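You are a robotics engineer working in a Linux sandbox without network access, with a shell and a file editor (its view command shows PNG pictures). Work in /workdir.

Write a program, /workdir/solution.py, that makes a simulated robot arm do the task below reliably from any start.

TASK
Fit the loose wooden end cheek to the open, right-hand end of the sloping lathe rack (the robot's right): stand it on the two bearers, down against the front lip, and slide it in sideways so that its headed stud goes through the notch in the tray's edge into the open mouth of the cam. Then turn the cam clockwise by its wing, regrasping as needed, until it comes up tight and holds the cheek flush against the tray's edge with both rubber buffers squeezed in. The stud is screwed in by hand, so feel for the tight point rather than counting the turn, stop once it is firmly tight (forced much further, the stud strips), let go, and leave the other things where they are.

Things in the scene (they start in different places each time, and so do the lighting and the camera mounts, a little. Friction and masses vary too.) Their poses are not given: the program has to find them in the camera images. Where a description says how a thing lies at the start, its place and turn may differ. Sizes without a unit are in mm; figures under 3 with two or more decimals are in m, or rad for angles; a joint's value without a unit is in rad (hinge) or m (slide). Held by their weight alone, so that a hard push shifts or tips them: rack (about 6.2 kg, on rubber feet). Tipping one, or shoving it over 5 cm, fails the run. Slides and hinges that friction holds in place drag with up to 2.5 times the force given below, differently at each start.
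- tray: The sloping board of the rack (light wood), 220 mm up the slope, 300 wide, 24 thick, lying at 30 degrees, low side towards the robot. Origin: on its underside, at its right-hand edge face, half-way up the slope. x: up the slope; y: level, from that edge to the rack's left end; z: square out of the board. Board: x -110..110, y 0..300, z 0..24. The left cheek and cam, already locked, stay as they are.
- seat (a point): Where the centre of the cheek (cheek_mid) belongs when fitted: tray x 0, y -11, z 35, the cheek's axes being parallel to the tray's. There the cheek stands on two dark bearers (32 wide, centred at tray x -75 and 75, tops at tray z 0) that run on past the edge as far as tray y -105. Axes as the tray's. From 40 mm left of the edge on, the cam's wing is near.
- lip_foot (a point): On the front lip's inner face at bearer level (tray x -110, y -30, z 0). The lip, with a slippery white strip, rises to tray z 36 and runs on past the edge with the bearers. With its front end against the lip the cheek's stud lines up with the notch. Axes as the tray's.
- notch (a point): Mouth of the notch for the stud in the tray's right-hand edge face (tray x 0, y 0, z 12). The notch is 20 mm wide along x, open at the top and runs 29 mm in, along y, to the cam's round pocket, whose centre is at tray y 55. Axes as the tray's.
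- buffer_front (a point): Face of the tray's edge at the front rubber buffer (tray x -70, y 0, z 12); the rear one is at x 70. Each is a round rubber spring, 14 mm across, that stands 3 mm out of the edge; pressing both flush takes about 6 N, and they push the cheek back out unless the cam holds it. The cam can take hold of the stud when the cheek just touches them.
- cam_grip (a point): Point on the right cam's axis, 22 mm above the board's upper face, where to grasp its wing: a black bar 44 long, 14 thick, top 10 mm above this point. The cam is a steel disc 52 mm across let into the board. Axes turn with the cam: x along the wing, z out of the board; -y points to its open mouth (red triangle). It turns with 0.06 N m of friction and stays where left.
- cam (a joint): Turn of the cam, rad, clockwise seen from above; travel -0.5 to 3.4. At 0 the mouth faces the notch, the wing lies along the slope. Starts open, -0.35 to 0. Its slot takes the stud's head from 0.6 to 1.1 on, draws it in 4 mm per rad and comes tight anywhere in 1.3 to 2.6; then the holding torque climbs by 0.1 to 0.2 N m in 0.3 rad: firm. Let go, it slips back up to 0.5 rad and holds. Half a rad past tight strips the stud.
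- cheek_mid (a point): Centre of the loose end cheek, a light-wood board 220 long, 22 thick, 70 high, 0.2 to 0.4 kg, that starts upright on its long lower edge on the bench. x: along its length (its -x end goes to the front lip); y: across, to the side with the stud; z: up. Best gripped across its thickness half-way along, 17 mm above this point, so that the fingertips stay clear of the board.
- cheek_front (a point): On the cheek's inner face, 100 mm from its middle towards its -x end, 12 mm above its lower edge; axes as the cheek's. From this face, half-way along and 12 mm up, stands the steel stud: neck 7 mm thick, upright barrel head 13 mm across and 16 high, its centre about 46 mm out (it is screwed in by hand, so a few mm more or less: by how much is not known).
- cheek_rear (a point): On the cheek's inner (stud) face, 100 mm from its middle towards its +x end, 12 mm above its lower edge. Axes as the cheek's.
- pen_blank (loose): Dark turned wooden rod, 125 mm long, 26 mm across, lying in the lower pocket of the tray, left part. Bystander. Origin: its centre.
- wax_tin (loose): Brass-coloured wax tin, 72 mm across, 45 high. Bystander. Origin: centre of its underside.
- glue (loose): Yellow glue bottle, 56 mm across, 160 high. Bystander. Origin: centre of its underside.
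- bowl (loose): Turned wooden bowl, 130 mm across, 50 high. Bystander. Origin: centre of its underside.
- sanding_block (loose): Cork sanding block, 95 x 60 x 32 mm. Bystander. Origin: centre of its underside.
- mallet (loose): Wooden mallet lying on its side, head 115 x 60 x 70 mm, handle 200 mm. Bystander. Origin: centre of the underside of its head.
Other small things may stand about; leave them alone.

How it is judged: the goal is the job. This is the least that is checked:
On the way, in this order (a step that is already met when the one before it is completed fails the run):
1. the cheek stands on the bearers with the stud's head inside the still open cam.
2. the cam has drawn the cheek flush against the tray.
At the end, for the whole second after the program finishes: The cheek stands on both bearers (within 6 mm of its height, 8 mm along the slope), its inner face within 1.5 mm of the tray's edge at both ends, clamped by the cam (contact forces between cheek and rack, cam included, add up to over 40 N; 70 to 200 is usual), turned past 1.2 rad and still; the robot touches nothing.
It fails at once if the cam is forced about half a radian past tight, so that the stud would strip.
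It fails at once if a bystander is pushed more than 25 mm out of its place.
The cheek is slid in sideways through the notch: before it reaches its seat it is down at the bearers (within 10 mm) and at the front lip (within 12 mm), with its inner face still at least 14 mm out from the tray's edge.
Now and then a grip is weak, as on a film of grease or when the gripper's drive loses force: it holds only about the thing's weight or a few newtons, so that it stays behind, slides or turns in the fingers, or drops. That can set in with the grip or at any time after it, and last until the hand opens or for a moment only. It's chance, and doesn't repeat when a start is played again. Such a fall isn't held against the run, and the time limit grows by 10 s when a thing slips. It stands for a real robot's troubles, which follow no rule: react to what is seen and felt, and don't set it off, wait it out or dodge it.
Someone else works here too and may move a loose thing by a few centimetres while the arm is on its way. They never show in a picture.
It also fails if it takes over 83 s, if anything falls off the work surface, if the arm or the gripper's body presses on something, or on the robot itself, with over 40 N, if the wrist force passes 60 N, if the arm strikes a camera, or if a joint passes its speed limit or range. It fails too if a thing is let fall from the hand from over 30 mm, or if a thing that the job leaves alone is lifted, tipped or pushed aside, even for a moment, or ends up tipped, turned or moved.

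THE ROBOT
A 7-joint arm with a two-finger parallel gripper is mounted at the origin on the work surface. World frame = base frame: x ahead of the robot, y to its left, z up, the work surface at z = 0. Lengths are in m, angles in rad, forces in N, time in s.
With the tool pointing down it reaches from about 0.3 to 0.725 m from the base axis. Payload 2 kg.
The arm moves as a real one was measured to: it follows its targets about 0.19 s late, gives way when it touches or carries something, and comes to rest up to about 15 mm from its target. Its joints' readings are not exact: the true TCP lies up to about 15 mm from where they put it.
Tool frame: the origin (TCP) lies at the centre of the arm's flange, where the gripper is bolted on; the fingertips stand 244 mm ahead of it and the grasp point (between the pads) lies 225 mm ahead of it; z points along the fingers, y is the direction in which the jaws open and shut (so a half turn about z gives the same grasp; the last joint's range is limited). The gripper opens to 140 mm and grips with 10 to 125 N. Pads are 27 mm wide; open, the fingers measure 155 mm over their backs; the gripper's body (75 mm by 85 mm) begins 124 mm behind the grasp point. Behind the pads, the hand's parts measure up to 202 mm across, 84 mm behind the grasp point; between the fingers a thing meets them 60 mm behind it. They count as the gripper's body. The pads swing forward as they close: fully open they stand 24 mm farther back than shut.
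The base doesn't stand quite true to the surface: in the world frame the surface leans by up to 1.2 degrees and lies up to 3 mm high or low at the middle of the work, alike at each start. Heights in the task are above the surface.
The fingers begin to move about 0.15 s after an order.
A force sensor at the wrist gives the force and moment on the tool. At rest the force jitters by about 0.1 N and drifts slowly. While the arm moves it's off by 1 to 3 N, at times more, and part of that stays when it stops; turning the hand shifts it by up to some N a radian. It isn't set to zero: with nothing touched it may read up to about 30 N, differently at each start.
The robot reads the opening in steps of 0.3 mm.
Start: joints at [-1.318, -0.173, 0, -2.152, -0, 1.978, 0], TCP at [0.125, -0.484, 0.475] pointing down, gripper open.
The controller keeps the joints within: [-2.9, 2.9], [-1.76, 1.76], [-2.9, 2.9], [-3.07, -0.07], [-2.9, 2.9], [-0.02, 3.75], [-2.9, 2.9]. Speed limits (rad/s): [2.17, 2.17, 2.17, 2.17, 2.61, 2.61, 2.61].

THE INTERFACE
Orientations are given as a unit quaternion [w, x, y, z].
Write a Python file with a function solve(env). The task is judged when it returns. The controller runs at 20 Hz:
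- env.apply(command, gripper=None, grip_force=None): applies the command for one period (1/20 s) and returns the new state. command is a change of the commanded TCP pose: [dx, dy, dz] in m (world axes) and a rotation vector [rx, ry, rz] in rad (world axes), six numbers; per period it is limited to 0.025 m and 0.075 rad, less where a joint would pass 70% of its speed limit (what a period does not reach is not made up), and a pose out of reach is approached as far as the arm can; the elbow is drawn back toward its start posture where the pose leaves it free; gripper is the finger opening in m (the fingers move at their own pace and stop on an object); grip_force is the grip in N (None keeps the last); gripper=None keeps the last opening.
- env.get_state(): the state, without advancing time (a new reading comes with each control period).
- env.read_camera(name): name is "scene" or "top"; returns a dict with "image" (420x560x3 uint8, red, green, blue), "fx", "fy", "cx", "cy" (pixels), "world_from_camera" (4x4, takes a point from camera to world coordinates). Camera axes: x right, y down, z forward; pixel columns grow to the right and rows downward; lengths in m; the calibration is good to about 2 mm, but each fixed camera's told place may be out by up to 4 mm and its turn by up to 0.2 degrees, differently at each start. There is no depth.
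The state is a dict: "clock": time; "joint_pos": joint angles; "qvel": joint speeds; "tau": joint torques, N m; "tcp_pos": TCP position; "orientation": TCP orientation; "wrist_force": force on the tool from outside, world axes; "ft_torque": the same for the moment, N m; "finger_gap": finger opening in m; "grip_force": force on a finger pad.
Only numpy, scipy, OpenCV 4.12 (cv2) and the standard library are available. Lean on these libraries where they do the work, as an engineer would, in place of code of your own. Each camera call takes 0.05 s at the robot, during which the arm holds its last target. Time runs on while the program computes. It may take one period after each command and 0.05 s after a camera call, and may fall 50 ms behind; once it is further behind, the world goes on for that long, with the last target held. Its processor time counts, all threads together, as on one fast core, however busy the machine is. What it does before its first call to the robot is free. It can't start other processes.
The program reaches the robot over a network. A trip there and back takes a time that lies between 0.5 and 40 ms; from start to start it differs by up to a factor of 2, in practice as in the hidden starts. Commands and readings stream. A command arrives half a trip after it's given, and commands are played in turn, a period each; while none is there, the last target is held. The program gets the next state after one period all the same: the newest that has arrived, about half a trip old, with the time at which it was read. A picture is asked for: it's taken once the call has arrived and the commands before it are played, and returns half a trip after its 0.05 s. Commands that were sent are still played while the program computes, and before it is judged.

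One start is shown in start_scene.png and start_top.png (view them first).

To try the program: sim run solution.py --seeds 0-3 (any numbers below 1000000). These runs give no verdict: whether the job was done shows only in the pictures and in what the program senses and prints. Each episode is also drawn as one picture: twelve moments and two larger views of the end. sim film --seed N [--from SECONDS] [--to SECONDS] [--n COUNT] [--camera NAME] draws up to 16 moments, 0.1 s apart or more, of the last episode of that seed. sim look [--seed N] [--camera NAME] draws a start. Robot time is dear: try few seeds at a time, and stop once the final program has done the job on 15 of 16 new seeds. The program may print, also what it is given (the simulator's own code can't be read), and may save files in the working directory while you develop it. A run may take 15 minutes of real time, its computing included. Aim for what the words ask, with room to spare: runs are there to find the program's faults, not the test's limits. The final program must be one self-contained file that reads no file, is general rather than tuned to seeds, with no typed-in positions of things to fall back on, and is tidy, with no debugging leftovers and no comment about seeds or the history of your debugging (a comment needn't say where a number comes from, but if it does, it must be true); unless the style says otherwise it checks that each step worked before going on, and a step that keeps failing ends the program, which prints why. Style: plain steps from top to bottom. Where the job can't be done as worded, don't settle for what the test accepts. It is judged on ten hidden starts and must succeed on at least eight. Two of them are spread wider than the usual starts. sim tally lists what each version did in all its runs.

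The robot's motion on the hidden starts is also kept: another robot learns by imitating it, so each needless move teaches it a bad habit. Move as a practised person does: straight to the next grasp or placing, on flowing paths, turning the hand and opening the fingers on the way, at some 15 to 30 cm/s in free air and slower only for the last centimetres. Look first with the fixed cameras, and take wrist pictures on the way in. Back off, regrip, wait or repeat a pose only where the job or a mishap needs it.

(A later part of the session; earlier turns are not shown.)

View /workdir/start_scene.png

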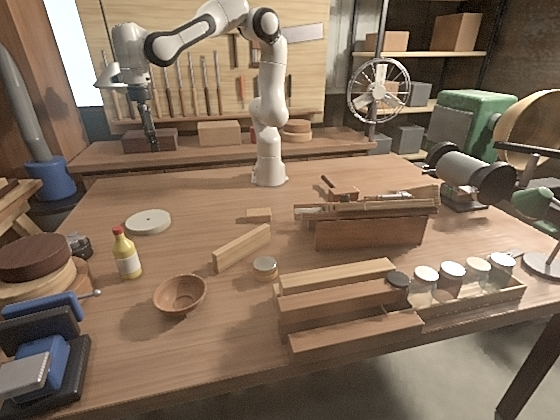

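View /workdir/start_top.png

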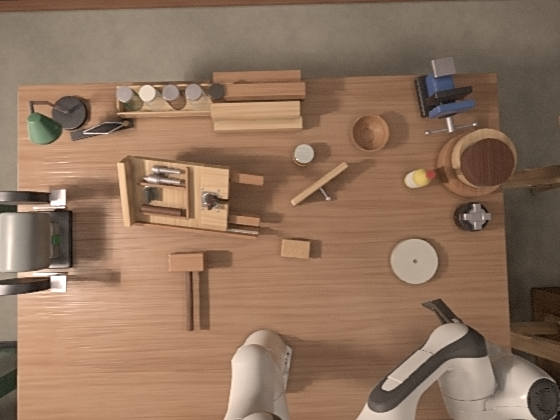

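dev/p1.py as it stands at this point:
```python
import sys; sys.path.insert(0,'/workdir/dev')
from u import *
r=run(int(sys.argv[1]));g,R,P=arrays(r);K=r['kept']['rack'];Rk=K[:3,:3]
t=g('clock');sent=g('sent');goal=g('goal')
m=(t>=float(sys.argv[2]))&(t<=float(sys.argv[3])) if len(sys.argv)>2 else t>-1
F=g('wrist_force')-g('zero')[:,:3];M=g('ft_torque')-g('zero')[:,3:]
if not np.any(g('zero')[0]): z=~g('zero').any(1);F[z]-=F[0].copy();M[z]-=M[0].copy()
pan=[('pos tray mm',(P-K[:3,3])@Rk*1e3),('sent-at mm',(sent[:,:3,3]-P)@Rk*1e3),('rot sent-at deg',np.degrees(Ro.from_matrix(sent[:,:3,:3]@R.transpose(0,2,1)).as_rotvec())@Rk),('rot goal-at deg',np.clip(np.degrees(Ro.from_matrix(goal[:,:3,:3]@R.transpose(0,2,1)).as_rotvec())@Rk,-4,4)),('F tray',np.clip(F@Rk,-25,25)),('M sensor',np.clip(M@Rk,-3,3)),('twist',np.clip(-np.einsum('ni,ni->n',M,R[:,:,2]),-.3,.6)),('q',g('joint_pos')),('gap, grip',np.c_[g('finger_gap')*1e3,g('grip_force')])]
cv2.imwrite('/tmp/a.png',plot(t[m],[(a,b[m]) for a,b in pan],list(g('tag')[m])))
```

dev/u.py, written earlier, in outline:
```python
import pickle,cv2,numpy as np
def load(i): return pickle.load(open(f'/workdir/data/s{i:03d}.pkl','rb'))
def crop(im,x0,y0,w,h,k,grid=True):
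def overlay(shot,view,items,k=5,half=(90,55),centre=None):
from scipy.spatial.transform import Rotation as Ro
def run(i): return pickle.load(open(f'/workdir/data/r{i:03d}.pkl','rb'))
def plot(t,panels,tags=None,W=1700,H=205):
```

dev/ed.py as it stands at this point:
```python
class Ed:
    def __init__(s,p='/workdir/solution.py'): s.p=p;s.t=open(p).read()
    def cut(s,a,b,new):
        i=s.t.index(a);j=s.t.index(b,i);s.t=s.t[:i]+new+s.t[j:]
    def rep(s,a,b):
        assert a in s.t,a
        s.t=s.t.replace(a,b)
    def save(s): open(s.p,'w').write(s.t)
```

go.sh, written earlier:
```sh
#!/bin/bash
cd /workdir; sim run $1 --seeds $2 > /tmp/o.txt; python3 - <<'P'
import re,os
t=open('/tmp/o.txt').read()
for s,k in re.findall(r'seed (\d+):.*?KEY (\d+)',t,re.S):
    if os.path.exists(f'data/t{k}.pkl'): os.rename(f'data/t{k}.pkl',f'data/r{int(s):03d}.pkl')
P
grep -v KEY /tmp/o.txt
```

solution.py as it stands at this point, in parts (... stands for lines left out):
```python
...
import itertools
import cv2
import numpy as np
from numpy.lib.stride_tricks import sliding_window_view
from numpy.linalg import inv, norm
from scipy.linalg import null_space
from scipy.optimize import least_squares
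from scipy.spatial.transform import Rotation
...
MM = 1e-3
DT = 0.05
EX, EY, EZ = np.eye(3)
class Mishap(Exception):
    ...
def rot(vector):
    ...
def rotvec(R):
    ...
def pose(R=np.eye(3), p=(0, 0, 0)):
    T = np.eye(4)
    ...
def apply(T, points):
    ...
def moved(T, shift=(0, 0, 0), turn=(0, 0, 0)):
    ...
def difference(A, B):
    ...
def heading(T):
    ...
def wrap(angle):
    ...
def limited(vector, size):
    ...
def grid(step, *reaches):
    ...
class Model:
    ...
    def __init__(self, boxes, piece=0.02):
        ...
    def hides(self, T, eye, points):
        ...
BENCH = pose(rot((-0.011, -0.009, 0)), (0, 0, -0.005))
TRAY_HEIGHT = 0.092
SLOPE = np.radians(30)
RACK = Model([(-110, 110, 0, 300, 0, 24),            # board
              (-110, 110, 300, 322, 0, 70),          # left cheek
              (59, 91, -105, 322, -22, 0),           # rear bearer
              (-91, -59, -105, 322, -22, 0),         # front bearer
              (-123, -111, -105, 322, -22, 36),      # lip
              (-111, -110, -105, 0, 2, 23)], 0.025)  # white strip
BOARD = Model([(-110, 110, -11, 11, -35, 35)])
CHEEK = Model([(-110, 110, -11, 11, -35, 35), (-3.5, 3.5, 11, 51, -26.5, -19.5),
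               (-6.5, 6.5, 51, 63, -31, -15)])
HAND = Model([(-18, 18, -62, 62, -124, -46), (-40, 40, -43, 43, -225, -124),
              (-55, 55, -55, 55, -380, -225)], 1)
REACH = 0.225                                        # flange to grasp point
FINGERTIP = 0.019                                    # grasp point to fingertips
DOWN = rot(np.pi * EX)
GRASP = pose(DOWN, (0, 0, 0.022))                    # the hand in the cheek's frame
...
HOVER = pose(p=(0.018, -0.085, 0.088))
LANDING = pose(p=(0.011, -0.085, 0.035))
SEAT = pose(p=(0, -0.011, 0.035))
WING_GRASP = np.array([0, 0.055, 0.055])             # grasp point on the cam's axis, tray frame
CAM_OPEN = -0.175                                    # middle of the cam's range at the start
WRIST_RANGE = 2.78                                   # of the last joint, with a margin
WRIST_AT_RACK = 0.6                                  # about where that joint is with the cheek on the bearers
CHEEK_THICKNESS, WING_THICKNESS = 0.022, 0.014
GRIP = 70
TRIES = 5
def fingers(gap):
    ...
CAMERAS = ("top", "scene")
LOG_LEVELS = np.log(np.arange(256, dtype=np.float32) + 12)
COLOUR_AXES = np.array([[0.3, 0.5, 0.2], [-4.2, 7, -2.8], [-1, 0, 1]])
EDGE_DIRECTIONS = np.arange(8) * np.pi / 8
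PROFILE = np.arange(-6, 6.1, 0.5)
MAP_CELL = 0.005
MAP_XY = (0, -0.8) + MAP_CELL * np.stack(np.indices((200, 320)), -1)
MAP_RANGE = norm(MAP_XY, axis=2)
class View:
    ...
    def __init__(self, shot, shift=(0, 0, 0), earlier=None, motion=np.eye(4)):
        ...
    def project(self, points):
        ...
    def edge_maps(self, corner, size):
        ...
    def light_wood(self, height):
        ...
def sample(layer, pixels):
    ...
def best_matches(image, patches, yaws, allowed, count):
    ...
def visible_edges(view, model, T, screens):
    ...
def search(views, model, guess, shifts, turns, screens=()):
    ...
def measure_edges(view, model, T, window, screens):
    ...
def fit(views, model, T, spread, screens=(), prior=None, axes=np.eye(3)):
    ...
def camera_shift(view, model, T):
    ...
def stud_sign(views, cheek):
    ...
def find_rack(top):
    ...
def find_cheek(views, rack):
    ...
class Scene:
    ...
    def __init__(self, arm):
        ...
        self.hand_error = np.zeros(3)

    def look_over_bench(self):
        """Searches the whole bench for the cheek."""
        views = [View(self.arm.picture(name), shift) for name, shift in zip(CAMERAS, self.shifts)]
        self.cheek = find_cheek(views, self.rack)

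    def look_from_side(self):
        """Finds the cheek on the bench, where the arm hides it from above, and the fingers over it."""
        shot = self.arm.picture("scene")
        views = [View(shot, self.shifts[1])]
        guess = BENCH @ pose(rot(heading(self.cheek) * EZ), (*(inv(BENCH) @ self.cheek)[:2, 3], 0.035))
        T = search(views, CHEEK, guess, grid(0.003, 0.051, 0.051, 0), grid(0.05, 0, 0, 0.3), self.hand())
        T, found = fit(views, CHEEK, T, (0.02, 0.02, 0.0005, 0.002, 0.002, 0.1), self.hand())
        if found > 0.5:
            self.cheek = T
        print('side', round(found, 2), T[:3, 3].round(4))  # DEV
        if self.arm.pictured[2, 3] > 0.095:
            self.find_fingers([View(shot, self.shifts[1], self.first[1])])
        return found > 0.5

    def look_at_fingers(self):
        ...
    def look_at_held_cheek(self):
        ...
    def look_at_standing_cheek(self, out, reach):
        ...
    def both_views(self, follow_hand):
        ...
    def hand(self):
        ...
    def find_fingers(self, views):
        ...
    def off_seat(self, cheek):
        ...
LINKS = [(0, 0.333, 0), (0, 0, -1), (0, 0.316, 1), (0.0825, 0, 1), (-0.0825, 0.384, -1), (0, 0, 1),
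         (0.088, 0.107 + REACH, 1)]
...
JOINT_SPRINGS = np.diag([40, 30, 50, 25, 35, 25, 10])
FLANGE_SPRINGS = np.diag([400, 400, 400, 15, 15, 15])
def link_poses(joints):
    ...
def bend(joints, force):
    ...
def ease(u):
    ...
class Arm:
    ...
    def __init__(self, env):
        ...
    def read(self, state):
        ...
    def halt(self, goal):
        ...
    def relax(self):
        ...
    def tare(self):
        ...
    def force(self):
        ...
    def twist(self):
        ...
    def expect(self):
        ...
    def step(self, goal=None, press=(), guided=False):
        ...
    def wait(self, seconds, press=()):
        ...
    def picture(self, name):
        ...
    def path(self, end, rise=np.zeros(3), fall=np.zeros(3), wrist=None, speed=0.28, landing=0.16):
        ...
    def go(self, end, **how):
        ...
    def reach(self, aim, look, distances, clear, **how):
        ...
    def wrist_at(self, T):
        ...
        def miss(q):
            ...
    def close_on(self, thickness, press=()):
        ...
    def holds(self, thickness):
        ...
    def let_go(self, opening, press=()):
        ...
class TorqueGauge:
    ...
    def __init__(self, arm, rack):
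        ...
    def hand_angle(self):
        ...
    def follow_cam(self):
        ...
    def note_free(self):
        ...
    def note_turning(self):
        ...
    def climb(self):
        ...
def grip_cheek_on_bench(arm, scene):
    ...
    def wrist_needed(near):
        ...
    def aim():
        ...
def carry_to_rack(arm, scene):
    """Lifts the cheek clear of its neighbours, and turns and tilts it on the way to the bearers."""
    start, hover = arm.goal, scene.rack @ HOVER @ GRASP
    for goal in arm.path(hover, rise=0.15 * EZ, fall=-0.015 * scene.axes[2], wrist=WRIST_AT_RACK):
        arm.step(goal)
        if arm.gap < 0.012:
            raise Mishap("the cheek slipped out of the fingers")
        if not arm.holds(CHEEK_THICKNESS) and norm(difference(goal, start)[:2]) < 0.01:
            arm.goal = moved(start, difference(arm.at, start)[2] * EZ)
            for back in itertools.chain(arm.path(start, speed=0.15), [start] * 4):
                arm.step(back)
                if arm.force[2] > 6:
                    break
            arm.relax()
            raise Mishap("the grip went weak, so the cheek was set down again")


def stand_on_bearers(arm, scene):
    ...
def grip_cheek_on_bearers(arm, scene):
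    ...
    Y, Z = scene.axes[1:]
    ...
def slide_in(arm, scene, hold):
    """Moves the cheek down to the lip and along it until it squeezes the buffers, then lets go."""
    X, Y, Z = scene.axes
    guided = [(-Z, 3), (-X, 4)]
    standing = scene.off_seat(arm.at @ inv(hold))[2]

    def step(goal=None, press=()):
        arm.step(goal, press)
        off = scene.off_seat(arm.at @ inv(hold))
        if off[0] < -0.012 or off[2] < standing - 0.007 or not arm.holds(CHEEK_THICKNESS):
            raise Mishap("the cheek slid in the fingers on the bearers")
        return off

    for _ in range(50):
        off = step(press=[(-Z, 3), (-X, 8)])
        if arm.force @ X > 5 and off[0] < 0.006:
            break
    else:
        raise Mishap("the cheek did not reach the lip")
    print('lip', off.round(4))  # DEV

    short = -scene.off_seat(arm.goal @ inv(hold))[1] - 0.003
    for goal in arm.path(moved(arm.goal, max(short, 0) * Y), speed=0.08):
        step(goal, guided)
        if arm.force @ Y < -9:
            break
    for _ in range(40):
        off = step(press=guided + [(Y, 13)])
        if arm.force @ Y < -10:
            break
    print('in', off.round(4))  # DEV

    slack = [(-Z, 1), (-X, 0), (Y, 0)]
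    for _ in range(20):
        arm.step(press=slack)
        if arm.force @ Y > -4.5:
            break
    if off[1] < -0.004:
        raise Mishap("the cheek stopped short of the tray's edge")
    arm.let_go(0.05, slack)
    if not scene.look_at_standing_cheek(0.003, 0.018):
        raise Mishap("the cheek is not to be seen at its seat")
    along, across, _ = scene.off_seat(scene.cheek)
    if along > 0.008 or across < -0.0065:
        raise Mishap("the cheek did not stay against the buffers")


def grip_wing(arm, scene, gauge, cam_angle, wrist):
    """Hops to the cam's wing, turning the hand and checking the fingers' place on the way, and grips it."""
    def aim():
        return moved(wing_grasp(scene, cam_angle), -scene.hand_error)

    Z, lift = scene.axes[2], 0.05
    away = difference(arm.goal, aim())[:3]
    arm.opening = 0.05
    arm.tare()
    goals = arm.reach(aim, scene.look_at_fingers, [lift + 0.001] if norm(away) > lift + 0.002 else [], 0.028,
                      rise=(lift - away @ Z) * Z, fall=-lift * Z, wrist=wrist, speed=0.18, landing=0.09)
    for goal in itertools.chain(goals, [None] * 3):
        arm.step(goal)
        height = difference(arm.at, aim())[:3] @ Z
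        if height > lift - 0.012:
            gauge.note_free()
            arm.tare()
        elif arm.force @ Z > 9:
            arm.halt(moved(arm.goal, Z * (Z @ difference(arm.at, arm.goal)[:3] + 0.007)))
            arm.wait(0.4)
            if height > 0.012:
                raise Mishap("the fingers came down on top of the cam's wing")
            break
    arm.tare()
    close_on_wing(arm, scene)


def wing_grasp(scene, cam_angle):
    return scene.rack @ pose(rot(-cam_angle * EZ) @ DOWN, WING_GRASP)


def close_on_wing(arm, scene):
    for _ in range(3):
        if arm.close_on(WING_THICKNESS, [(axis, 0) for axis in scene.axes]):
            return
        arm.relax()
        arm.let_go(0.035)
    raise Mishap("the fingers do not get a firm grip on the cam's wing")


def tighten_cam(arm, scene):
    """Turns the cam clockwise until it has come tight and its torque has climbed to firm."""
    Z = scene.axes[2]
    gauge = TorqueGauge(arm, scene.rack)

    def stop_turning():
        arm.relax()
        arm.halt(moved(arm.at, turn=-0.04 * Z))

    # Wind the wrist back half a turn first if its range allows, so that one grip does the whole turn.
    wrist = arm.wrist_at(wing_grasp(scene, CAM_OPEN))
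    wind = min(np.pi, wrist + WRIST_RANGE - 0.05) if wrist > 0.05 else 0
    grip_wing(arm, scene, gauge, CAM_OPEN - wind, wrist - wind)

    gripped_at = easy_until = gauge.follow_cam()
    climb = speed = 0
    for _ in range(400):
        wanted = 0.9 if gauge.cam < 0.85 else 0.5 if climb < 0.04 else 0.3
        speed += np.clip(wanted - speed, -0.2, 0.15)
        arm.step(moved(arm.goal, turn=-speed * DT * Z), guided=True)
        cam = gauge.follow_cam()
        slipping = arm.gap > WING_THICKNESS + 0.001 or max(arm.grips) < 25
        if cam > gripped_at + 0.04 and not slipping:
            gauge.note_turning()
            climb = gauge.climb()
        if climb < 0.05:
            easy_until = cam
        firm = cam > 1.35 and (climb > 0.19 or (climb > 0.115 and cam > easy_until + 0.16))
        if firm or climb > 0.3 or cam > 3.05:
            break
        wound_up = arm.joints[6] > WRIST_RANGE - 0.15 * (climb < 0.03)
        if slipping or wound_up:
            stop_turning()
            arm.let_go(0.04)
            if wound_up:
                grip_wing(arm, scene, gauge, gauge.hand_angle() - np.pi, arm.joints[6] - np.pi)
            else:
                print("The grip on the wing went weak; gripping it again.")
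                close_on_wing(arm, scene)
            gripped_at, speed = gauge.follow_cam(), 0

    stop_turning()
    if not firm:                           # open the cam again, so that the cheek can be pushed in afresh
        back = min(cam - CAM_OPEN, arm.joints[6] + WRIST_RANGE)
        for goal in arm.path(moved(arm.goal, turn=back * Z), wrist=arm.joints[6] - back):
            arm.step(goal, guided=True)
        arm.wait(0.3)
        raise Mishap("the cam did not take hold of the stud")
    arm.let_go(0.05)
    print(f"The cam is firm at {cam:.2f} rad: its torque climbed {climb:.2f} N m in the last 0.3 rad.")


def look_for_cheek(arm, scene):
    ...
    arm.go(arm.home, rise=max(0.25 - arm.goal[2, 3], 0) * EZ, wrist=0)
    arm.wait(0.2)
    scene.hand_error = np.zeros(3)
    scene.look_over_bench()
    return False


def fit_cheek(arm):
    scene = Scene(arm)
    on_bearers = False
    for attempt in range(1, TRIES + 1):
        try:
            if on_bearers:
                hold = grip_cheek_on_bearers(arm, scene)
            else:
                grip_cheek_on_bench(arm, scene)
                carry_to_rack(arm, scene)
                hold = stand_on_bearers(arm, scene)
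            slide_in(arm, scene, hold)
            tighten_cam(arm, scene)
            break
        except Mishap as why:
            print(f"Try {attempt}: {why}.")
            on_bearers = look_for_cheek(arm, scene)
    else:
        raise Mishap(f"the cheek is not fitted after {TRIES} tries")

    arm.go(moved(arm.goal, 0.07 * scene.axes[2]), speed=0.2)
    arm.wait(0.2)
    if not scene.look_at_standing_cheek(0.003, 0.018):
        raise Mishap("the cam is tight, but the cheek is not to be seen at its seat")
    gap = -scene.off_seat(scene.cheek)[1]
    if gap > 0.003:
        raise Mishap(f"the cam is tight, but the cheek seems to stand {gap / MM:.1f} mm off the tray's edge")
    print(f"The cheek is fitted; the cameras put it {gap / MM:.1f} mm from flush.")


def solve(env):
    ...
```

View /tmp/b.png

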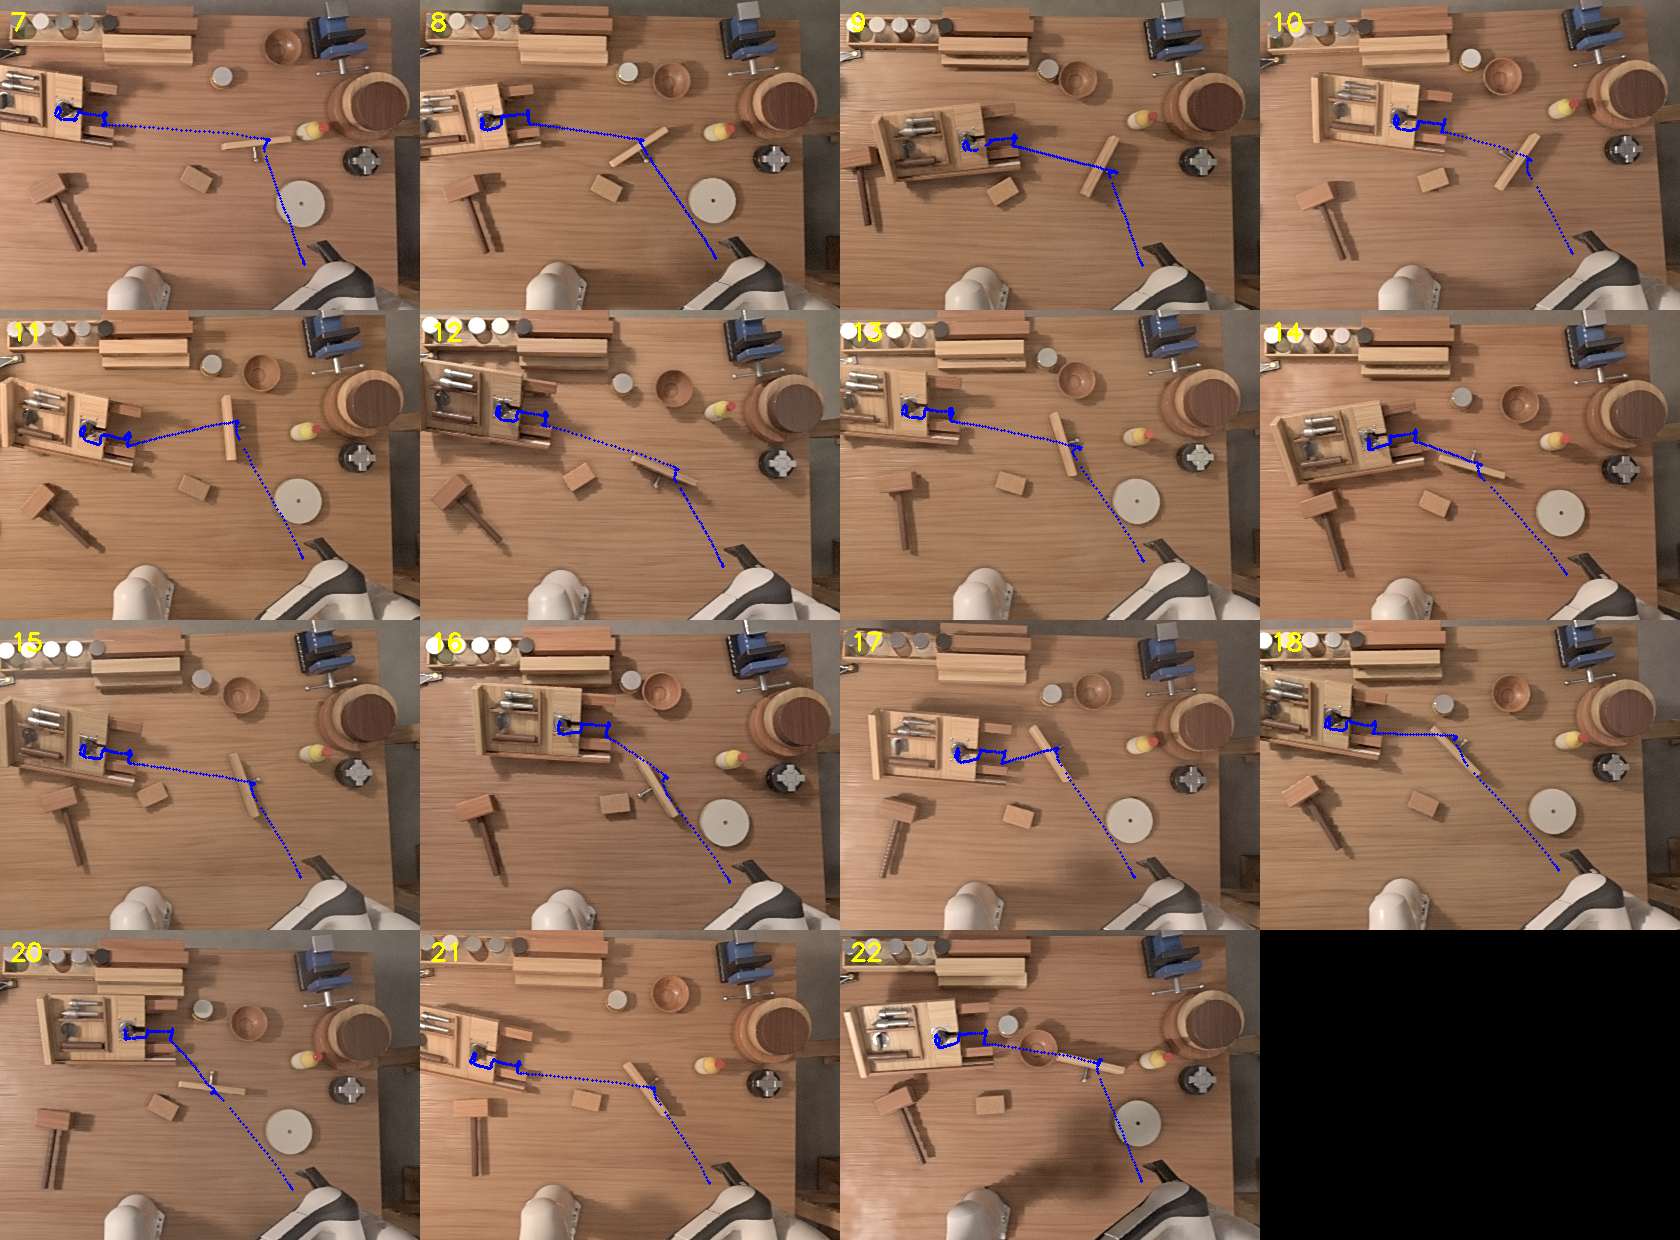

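```bash
cd /workdir && python3 - <<'E'
s=open('solution.py').read(); w=open('dev/wrap.py').read()
a=s.replace("if wrist > 0.05 else 0","if False else 0")
a=a.replace("    for goal in arm.path(hover, rise=0.15 * EZ, fall=-0.015 * scene.axes[2], wrist=WRIST_AT_RACK):\n        arm.step(goal)\n",
"    for goal in arm.path(hover, rise=0.15 * EZ, fall=-0.015 * scene.axes[2], wrist=WRIST_AT_RACK):\n        arm.step(goal)\n        if arm.at[2,3]>0.1 and not hasattr(arm,'faked'): arm.faked=1; arm.grips=[0]\n")
open('dev/exp_a.py','w').write(a+w)
c=s.replace("    arm.let_go(0.05, slack)\n","    if not hasattr(arm,'faked'):\n        arm.faked=1; arm.halt(arm.at)\n        for goal in itertools.chain(arm.path(moved(arm.at,-0.012*Y),speed=0.05),[None]*8): arm.step(goal,guided)\n        arm.let_go(0.05, slack); scene.look_at_standing_cheek(0.01,0.018); return\n    arm.let_go(0.05, slack)\n")
open('dev/exp_c.py','w').write(c+w)
E
cp data/r021.pkl data/r921.pkl; cp data/r020.pkl data/r930.pkl
dev/go.sh dev/exp_a.py 21 | grep -v held; dev/go.sh dev/exp_c.py 20 | grep -v held
```

```text
seed 21: ran (31.27 s, 0.35 s of it while the program computed)
  peaks (forces smoothed over 0.04 s; joint_speed as a share of its limit): {'wrist_N': 27.44, 'joint_speed': 0.53}
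  printed:
    side 0.82 [ 0.4191 -0.3002  0.0371]
    fingers 0.69 [-0.001   0.0111 -0.0002] [-0.0013  0.0111 -0.0003]
    side 0.81 [ 0.4189 -0.3002  0.0371]
    fingers 0.6 [-0.0007  0.0118 -0.0001] [-0.001   0.0119  0.0021]
    Try 1: the grip went weak, so the cheek was set down again.
    side 0.72 [ 0.4134 -0.2995  0.0371]
    down [ 0.0124 -0.074   0.0024]
    lip [-0.0005 -0.0685  0.0021]
    in [-0.0007  0.0008  0.0028]
    standing 0.61 [ 0.0004 -0.0042 -0.0001  0.0001  0.0001  0.0121]
    fingers 0.57 [-0.0058 -0.0019 -0.0001] [-0.0046 -0.0011 -0.0041]
    The cam is firm at 1.78 rad: its torque climbed 0.17 N m in the last 0.3 rad.
    standing 0.6 [ 0.0003 -0.001  -0.0004  0.0005  0.0003  0.0082]
    The cheek is fitted; the cameras put it 1.0 mm from flush.
seed 21 drawn, picture: /workdir/pics/film_51_21.png
1 run
seed 20: ran (24.3 s, 0.25 s of it while the program computed)
  peaks (forces smoothed over 0.04 s; joint_speed as a share of its limit): {'wrist_N': 11.46, 'joint_speed': 0.47}; upsets: ['cheek was moved 26 mm at 1.5 s']
  printed:
    side 0.8 [ 0.421  -0.2303  0.0367]
    fingers 0.78 [-0.0001  0.005  -0.0001] [ 0.0002  0.005  -0.0008]
    side 0.78 [ 0.4206 -0.2303  0.0363]
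    fingers 0.86 [ 0.0002  0.0064 -0.    ] [ 0.0004  0.0064 -0.0004]
    down [ 0.0113 -0.0746  0.0045]
    lip [ 0.0003 -0.0739  0.0041]
    in [0.0012 0.0043 0.0038]
    standing 0.79 [-0.0021 -0.0064 -0.0004  0.0002  0.0004  0.0482]
    fingers 0.74 [-0.0048 -0.0008 -0.    ] [-0.005  -0.0009 -0.0009]
    The cam is firm at 1.62 rad: its torque climbed 0.14 N m in the last 0.3 rad.
    standing 0.83 [-0.0004 -0.     -0.0004 -0.0001  0.0003  0.0065]
    The cheek is fitted; the cameras put it 0.0 mm from flush.
seed 20 drawn, picture: /workdir/pics/film_52_20.png
1 run
```

```bash
cd /workdir && python3 dev/p1.py 21
```

View /tmp/a.png

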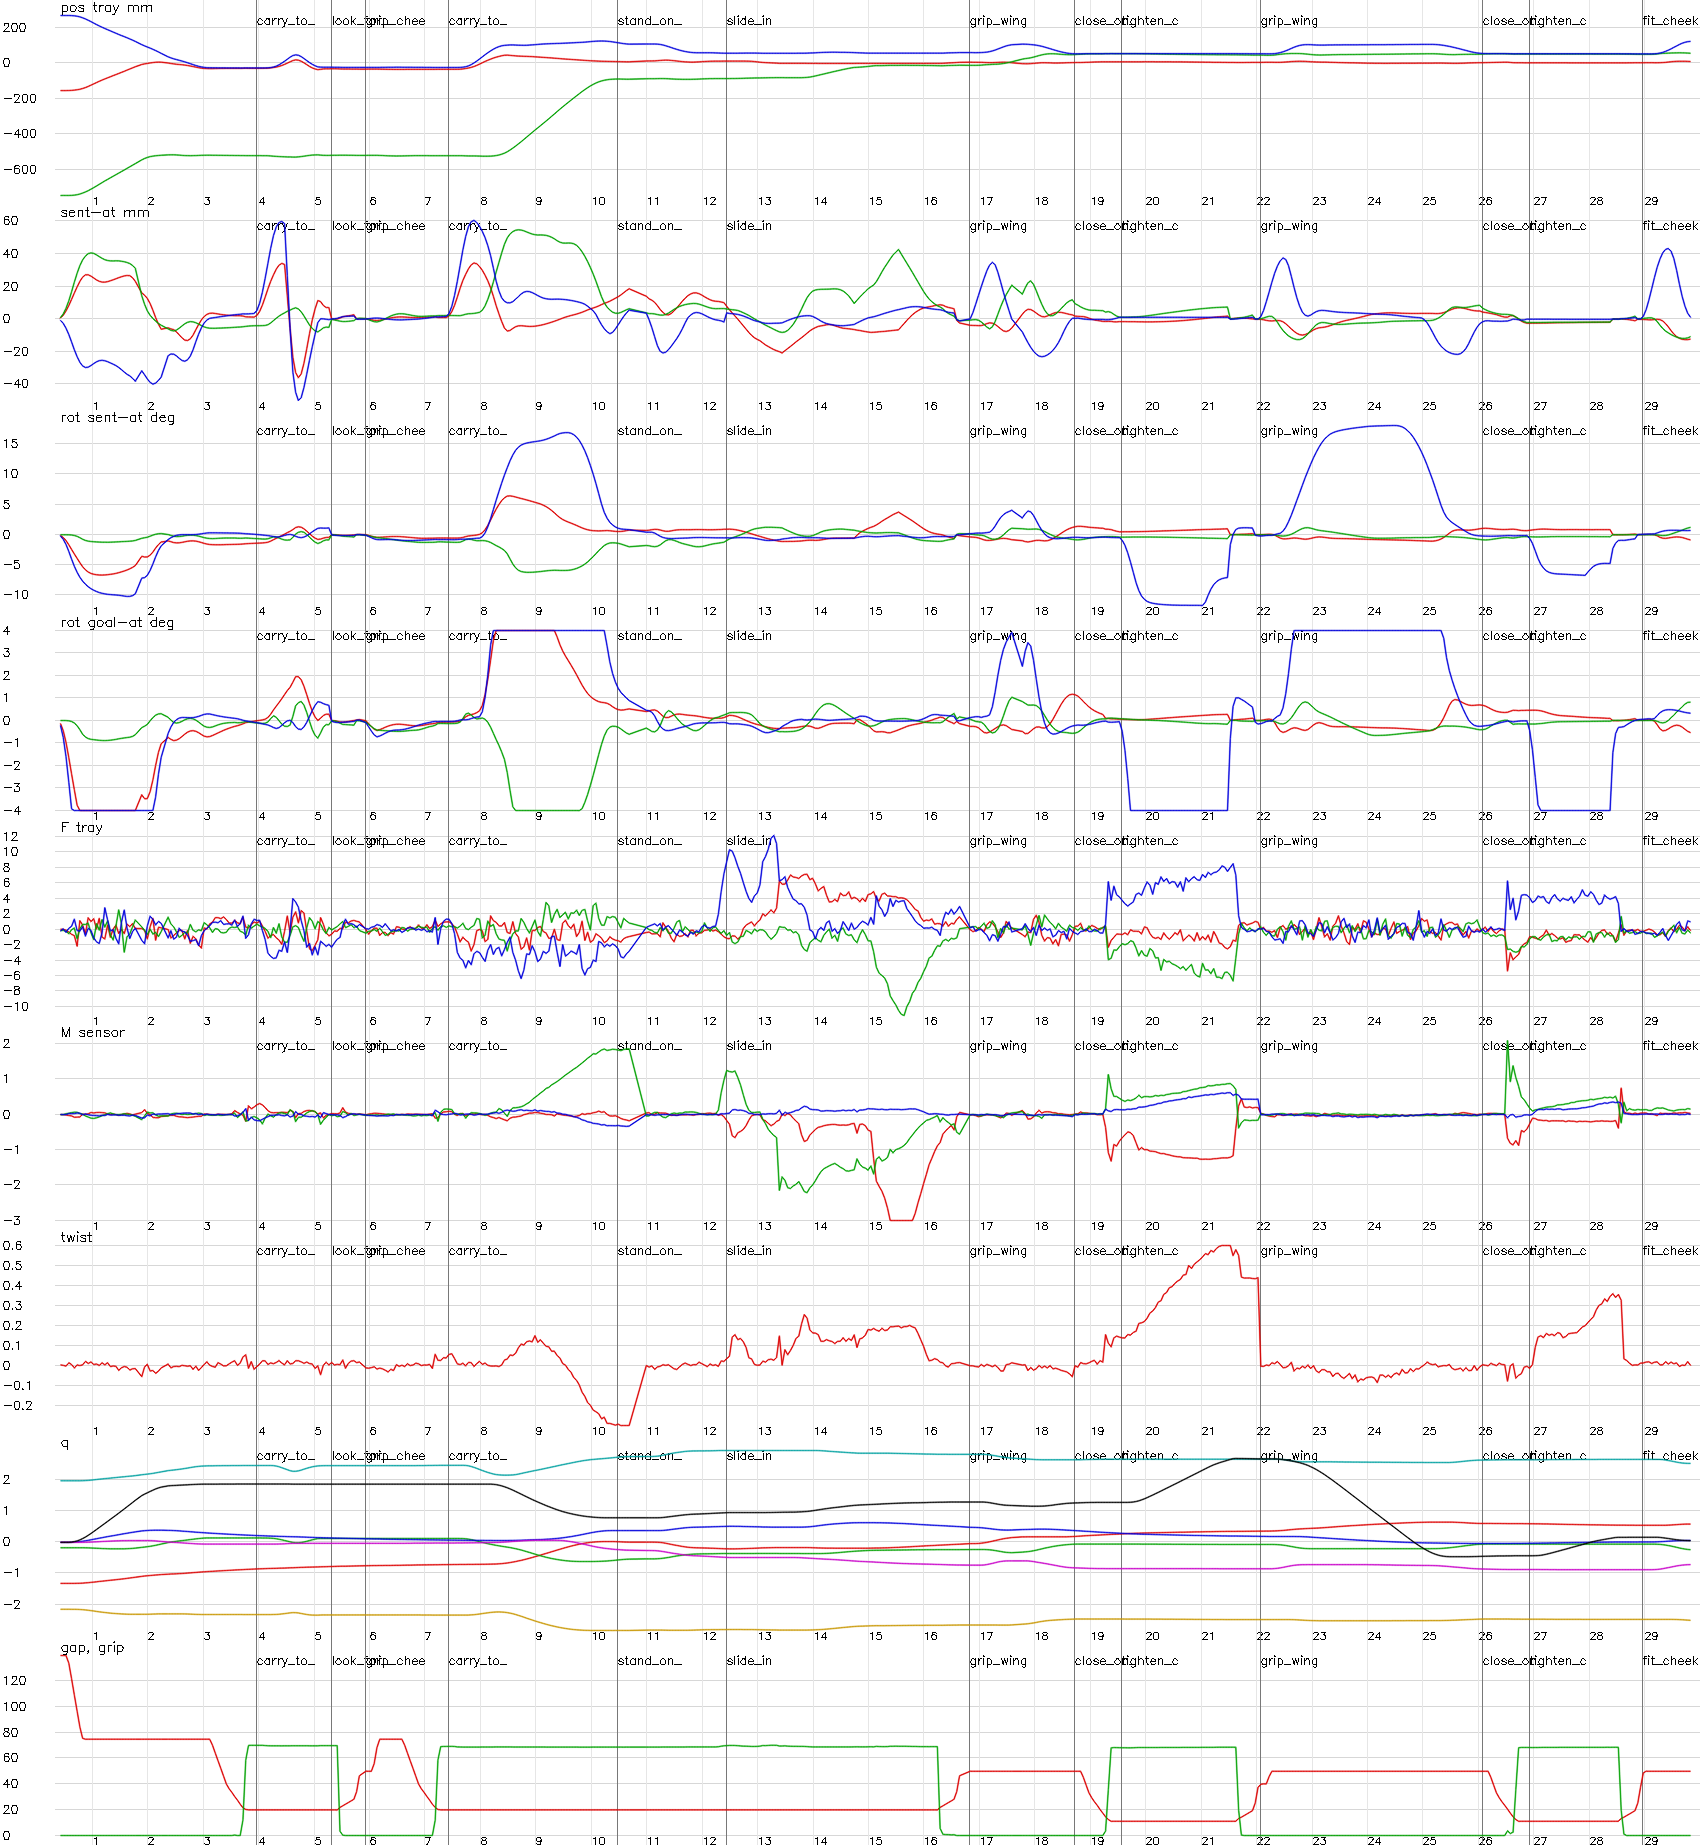

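```bash
cd /workdir && cat > /tmp/h.py <<'E'
import sys; sys.path.insert(0,'/workdir/dev')
from u import *
r=run(int(sys.argv[1]));g,R,P=arrays(r)
t=g('clock');m=(t>float(sys.argv[2]))&(t<float(sys.argv[3]))
F=g('wrist_force')-g('zero')[:,:3]
for i in np.flatnonzero(m): print(round(t[i],2),(P[i]*1e3).round(1),(g('goal')[i,2,3]*1e3).round(1),(g('expected')[i,2,3]*1e3).round(1),(g('sent')[i,2,3]*1e3).round(1),F[i].round(1))
E
python3 /tmp/h.py 21 3.9 5.6
```

```text
3.91 [ 420.4 -312.3   58.7] 59.2 59.2 62.3 [0.2 0.4 1.6]
3.96 [ 420.4 -312.3   58.7] 61.2 59.2 64.3 [0.3 0.7 1.4]
4.01 [ 420.4 -312.3   58.7] 66.3 59.2 69.5 [0.4 0.4 1.6]
4.06 [ 420.4 -312.4   58.8] 74.0 59.2 77.3 [0.5 0.2 0.2]
4.11 [ 420.4 -312.5   59. ] 83.8 59.8 87.3 [ 0.5  0.1 -1.2]
4.16 [ 420.5 -313.    59.8] 94.6 61.6 98.8 [ 0.6 -0.4 -3.2]
4.21 [ 420.9 -314.1   61.7] 105.7 65.1 110.9 [ 0.9 -1.3 -3.4]
4.26 [ 421.  -315.3   65.4] 116.8 70.3 123.2 [ 1.4 -0.  -3.5]
4.31 [ 420.4 -316.3   71.2] 127.8 77.1 135.5 [ 0.8 -0.7 -3.7]
4.36 [ 419.6 -317.1   79.5] 138.9 85.1 147.5 [ 0.3  0.7 -3. ]
4.41 [ 419.  -317.8   90.1] 150.0 94.0 159.0 [-0.4 -0.9 -3.4]
4.46 [ 418.8 -318.4  102.5] 161.1 103.5 170.1 [ 0.3 -1.7 -1.5]
4.51 [ 419.  -318.8  116. ] 101.3 113.4 146.1 [ 2.7 -2.2 -1.6]
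4.56 [ 419.4 -319.   129.8] 98.3 123.6 122.0 [-0.4 -0.7 -0.3]
4.61 [ 420.8 -319.7  141.2] 94.0 134.1 101.1 [-0.6  0.5  4.3]
4.66 [ 422.1 -320.1  146.4] 89.2 124.9 90.8 [0.2 0.5 4.2]
4.71 [ 421.9 -319.   143.6] 84.5 117.5 82.1 [-0.7  0.4  2.9]
4.76 [ 421.1 -317.2  134. ] 79.7 110.9 75.3 [ 1.4 -0.9  2.3]
4.81 [ 419.3 -314.6  120.3] 74.9 104.8 70.2 [ 1.6 -1.8  1. ]
4.86 [ 416.9 -311.8  105. ] 70.2 99.1 66.6 [ 1.   0.  -2.1]
4.91 [ 414.5 -309.2   90.2] 65.6 93.7 63.9 [-0.9  1.7 -2.8]
4.96 [ 412.7 -307.4   77.4] 61.8 88.4 62.4 [-0.5  1.1 -4.2]
5.01 [ 411.8 -306.5   67.3] 59.6 83.3 62.5 [-0.6  0.2 -3. ]
5.06 [ 411.8 -306.3   59.9] 59.2 78.3 63.9 [ 0.7  0.9 -3.5]
5.11 [ 413.7 -308.    59.7] 59.2 73.7 65.4 [ 2.2  0.3 -0.5]
5.16 [ 415.4 -309.5   60.7] 59.2 69.7 65.1 [ 1.5 -0.3 -1.2]
5.21 [ 416.1 -309.9   61. ] 59.2 66.8 64.6 [ 0.6 -0.7 -2.1]
5.26 [ 416.2 -309.8   61. ] 59.2 64.7 64.3 [ 0.3  0.2 -2.1]
5.31 [ 416.4 -309.6   60.9] 61.0 61.0 61.0 [ 0.6 -0.2 -2.3]
5.36 [ 416.5 -309.4   60.9] 61.0 61.0 61.0 [ 0.8  0.  -1.6]
5.41 [ 416.5 -309.2   60.6] 61.0 61.0 61.0 [ 0.5  0.3 -1.2]
5.46 [ 416.2 -308.9   59.9] 61.0 61.0 61.1 [ 0.8  0.6 -0.8]
5.51 [ 416.  -308.8   59.4] 61.0 61.0 61.4 [0.  1.1 0.5]
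5.56 [ 415.9 -308.9   59.4] 61.0 61.0 61.7 [0.2 0.2 1.6]
```

```bash
cd /workdir && python3 - <<'E'
import sys; sys.path.insert(0,'dev')
from ed import Ed
e=Ed()
e.rep("            arm.goal = moved(start, difference(arm.at, start)[2] * EZ)\n","")
e.rep("itertools.chain(arm.path(start, speed=0.15), [start] * 4)","itertools.chain(arm.path(start, speed=0.15), [start] * 5)")
e.save()
s=open('solution.py').read(); w=open('dev/wrap.py').read()
a=s.replace("    for goal in arm.path(hover, rise=0.15 * EZ, fall=-0.015 * scene.axes[2], wrist=WRIST_AT_RACK):\n        arm.step(goal)\n",
"    for goal in arm.path(hover, rise=0.15 * EZ, fall=-0.015 * scene.axes[2], wrist=WRIST_AT_RACK):\n        arm.step(goal)\n        if arm.at[2,3]>0.1 and not hasattr(arm,'faked2'): arm.faked2=1; arm.grips=[0]\n")
c=a.replace("    arm.let_go(0.05, slack)\n","    if not hasattr(arm,'faked'):\n        arm.faked=1; arm.halt(arm.at)\n        for goal in itertools.chain(arm.path(moved(arm.at,-0.022*Y),speed=0.05),[None]*8): arm.step(goal,guided)\n        arm.let_go(0.05, slack); scene.look_at_standing_cheek(0.015,0.018); return\n    arm.let_go(0.05, slack)\n")
open('dev/exp_c.py','w').write(c+w)
E
dev/go.sh dev/exp_c.py 20 | grep -v held; python3 dev/p1.py 20
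```

View /tmp/a.png

```text
seed 20: ran (53.98 s, 0.28 s of it while the program computed)
  peaks (forces smoothed over 0.04 s; joint_speed as a share of its limit): {'wrist_N': 11.95, 'joint_speed': 0.53}; upsets: ['cheek was moved 26 mm at 1.5 s']
  printed:
    side 0.79 [ 0.4211 -0.2303  0.0367]
    fingers 0.78 [-0.0001  0.0054 -0.0001] [-0.0015  0.0055  0.0031]
    side 0.79 [ 0.4205 -0.2303  0.0363]
    fingers 0.89 [ 0.0002  0.006  -0.    ] [ 0.0003  0.006  -0.0003]
    Try 1: the grip went weak, so the cheek was set down again.
    side 0.84 [ 0.4126 -0.2286  0.0363]
    Try 2: the grip went weak, so the cheek was set down again.
    side 0.83 [ 0.4089 -0.2255  0.0362]
    down [ 0.0124 -0.0725  0.0039]
    lip [ 0.0004 -0.0771  0.0035]
    in [0.0014 0.0041 0.0031]
    standing 0.74 [-0.0005 -0.0225 -0.0005 -0.0002  0.0006  0.0424]
    fingers 0.75 [-0.0064 -0.0008  0.    ] [-0.0067 -0.0009 -0.0012]
    Try 3: the cam did not take hold of the stud.
    standing 0.81 [-0.0001 -0.0208 -0.0003  0.0005  0.0005  0.0071]
    lip [-0.001  -0.0206 -0.0002]
    in [-0.0009 -0.0012 -0.0002]
    standing 0.76 [-0.0002 -0.0052 -0.0004  0.0004  0.0004  0.0319]
    fingers 0.7 [-0.005 -0.001 -0.   ] [-0.0031 -0.001  -0.0045]
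    The cam is firm at 1.61 rad: its torque climbed 0.14 N m in the last 0.3 rad.
    standing 0.83 [-0.0002  0.0001 -0.0003  0.0001  0.0002  0.0098]
    The cheek is fitted; the cameras put it -0.1 mm from flush.
seed 20 drawn, picture: /workdir/pics/film_53_20.png
1 run
```

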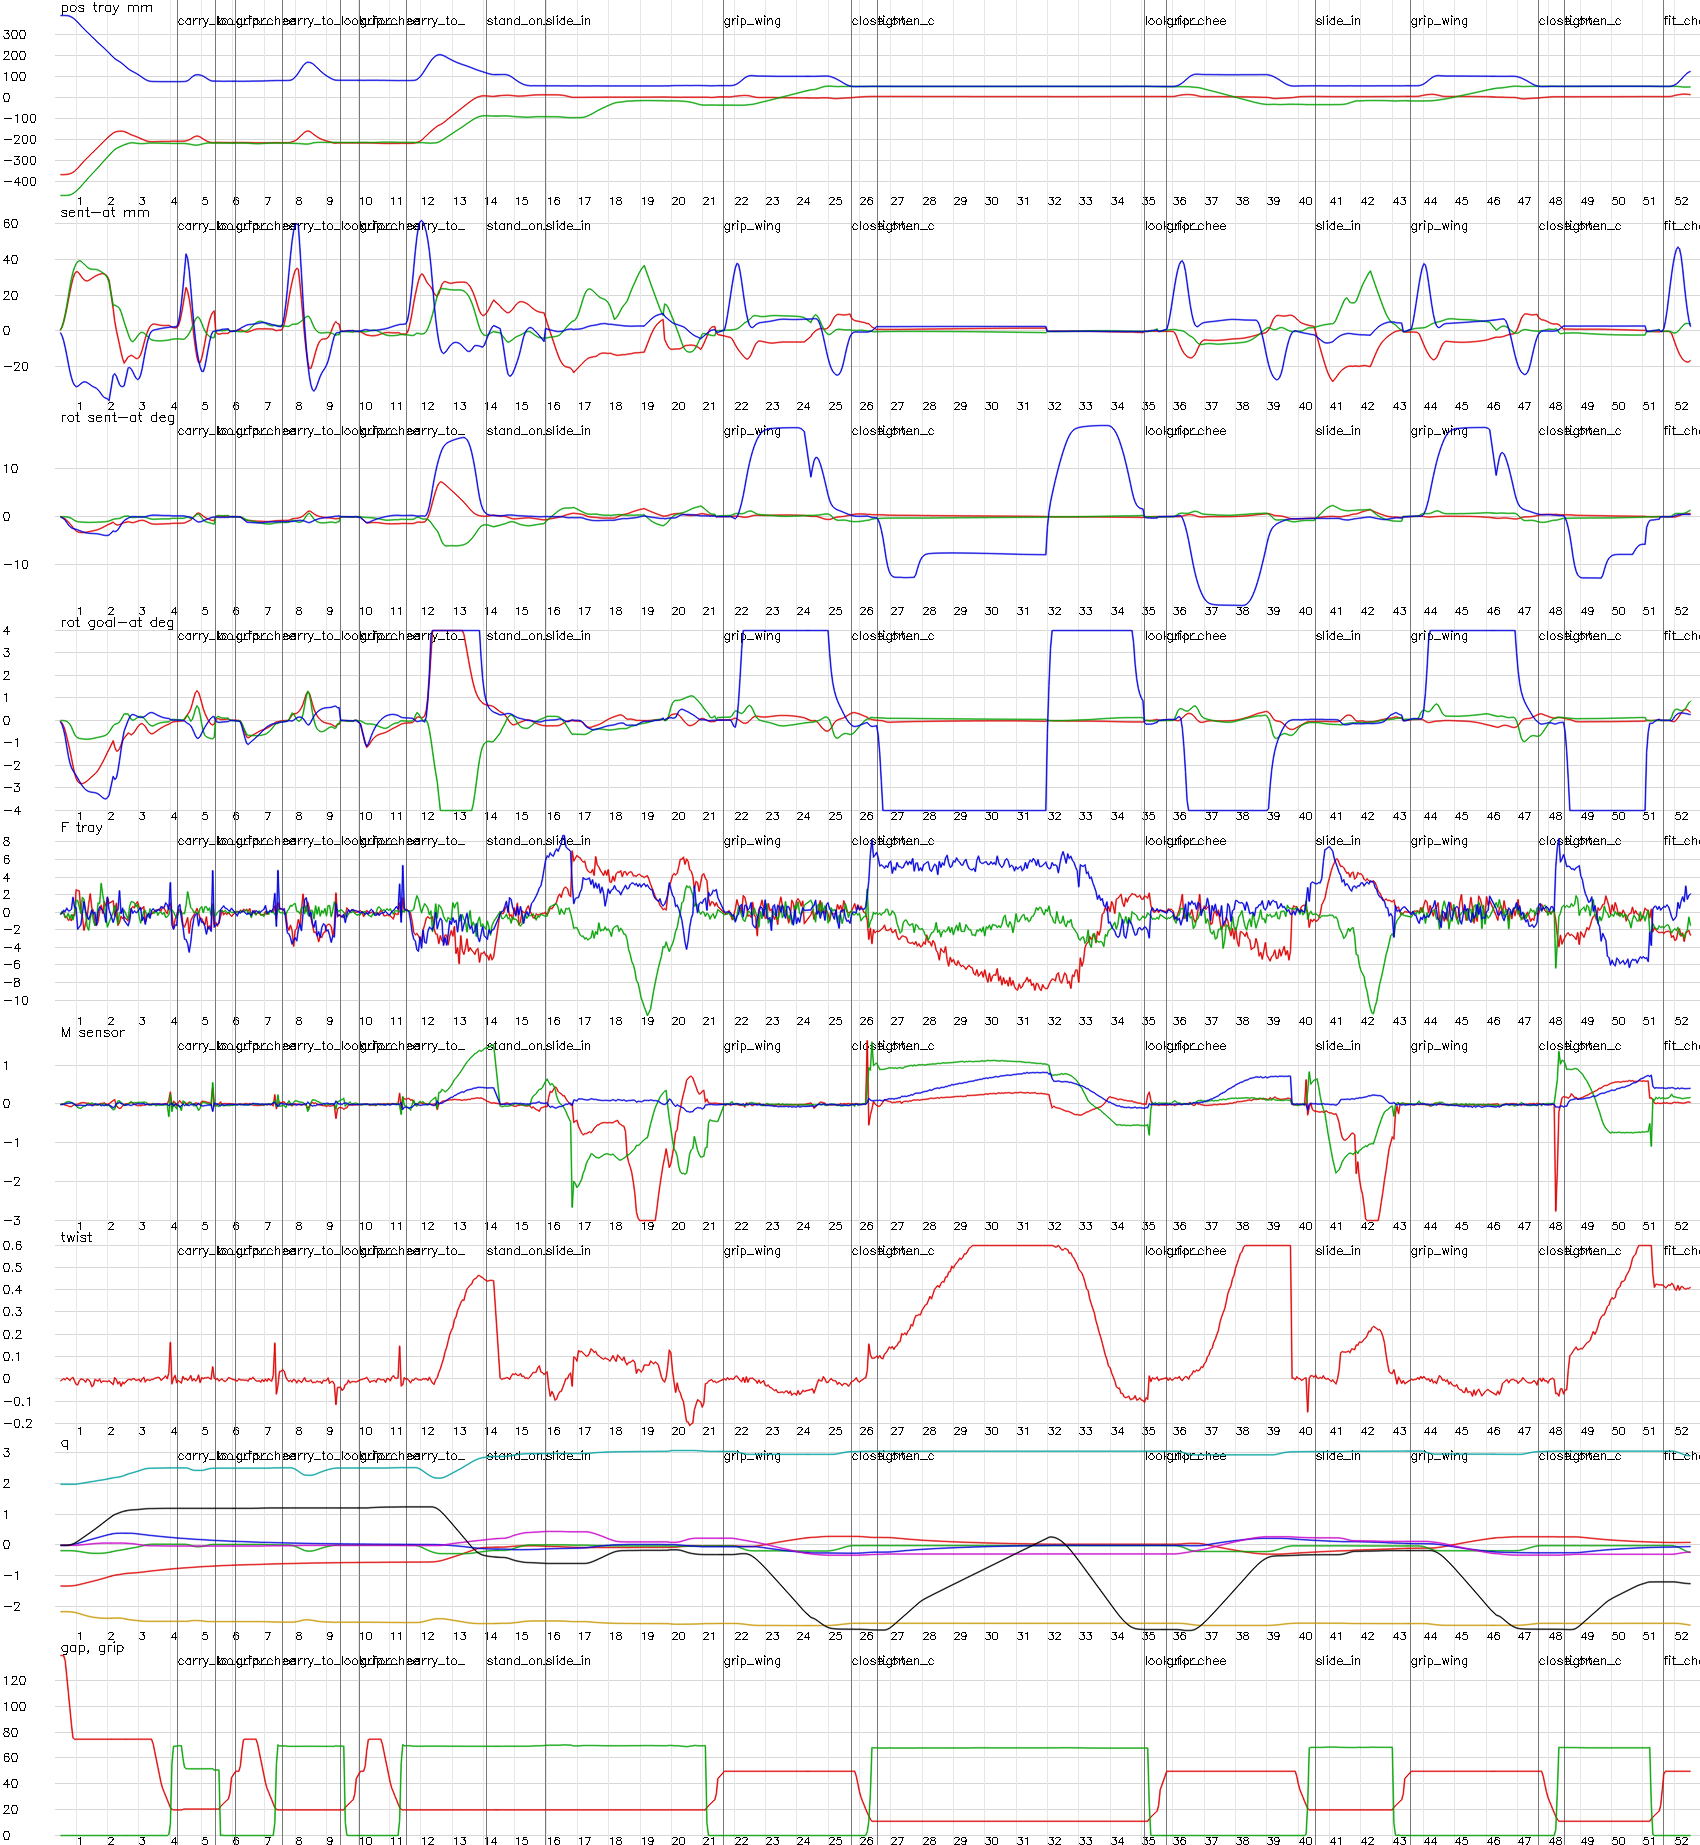

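```bash
cd /workdir && cp solution.py dev/v_dev_prints.py && sed -i '/# DEV$/d' solution.py && python3 - <<'E'
import sys; sys.path.insert(0,'dev')
from ed import Ed
e=Ed()
e.rep("    guided = [(-Z, 3), (-X, 4)]\n","    leaning = [(-Z, 3), (-X, 4)]           # on the bearers and the lip\n")
e.rep("step(goal, guided)\n        if arm.force @ Y < -9","step(goal, leaning)\n        if arm.force @ Y < -9")
e.rep("press=guided + [(Y, 13)]","press=leaning + [(Y, 13)]")
e.rep("    for _ in range(50):\n        off = step","    # Down the slope until the lip pushes back.\n    for _ in range(50):\n        off = step")
e.rep("    short = -scene.off_seat(arm.goal","    # Sideways to the buffers, and on until they are squeezed flush.\n    short = -scene.off_seat(arm.goal")
e.rep("    slack = [(-Z, 1)","    # Ease off, let go and see that the cheek stays.\n    slack = [(-Z, 1)")
e.rep('''    def look_from_side(self):
        """Finds the cheek on the bench, where the arm hides it from above, and the fingers over it."""''','''    def look_from_side(self):
        """Finds the cheek on the bench, where the arm hides it from above, and the fingers if they are above it."""''')
e.rep('''def wing_grasp(scene, cam_angle):
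    return scene.rack @ pose(rot(-cam_angle * EZ) @ DOWN, WING_GRASP)


''','')
e.rep('''def grip_wing(arm''','''def wing_grasp(scene, cam_angle):
    return scene.rack @ pose(rot(-cam_angle * EZ) @ DOWN, WING_GRASP)


def grip_wing(arm''')
e.rep('''def close_on_wing(arm, scene):
''','''def close_on_wing(arm, scene):
    """Closes the fingers on the wing, letting it draw the hand onto its middle."""
''')
e.rep('''def fit_cheek(arm):
''','''def fit_cheek(arm):
    """The whole job. After a mishap it goes on from where the cheek then stands."""
''')
e.rep('''    gripped_at = easy_until = gauge.follow_cam()
''','''    # Turn, more slowly as the torque climbs. Firm is a steep climb, or a lesser one that has lasted.
    gripped_at = easy_until = gauge.follow_cam()
''')
e.save()
E
awk 'length>120{print FILENAME": "FNR": "length}' solution.py; grep -n -i "seed\|DEV\|debug\|print(" solution.py
python3 - <<'E'
import ast,collections,re
src=open('/workdir/solution.py').read(); t=ast.parse(src)
names=collections.Counter(re.findall(r'[A-Za-z_]\w*',src))
print([n for n,c in names.items() if c==1 and re.search(r'(def |class |^|self\.)'+n+r'\b( =|\()',src,re.M)])
for f in ast.walk(t):
    if isinstance(f,ast.FunctionDef):
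        st={n.id for n in ast.walk(f) if isinstance(n,ast.Name) and isinstance(n.ctx,ast.Store)}|{a.arg for a in f.args.args}
        ld={n.id for n in ast.walk(f) if isinstance(n,ast.Name) and isinstance(n.ctx,ast.Load)}
        u=st-ld-{'_','self'}
        if u: print(f.name,u)
E
wc -l solution.py
```

```text
756:        print("The cheek met something above the bearers; lifting it to look again.")
906:                print("The grip on the wing went weak; gripping it again.")
918:    print(f"The cam is firm at {cam:.2f} rad: its torque climbed {climb:.2f} N m in the last 0.3 rad.")
955:            print(f"Try {attempt}: {why}.")
967:    print(f"The cheek is fitted; the cameras put it {gap / MM:.1f} mm from flush.")
974:        print(f"Stopped: {why}.")
[]
974 solution.py
```

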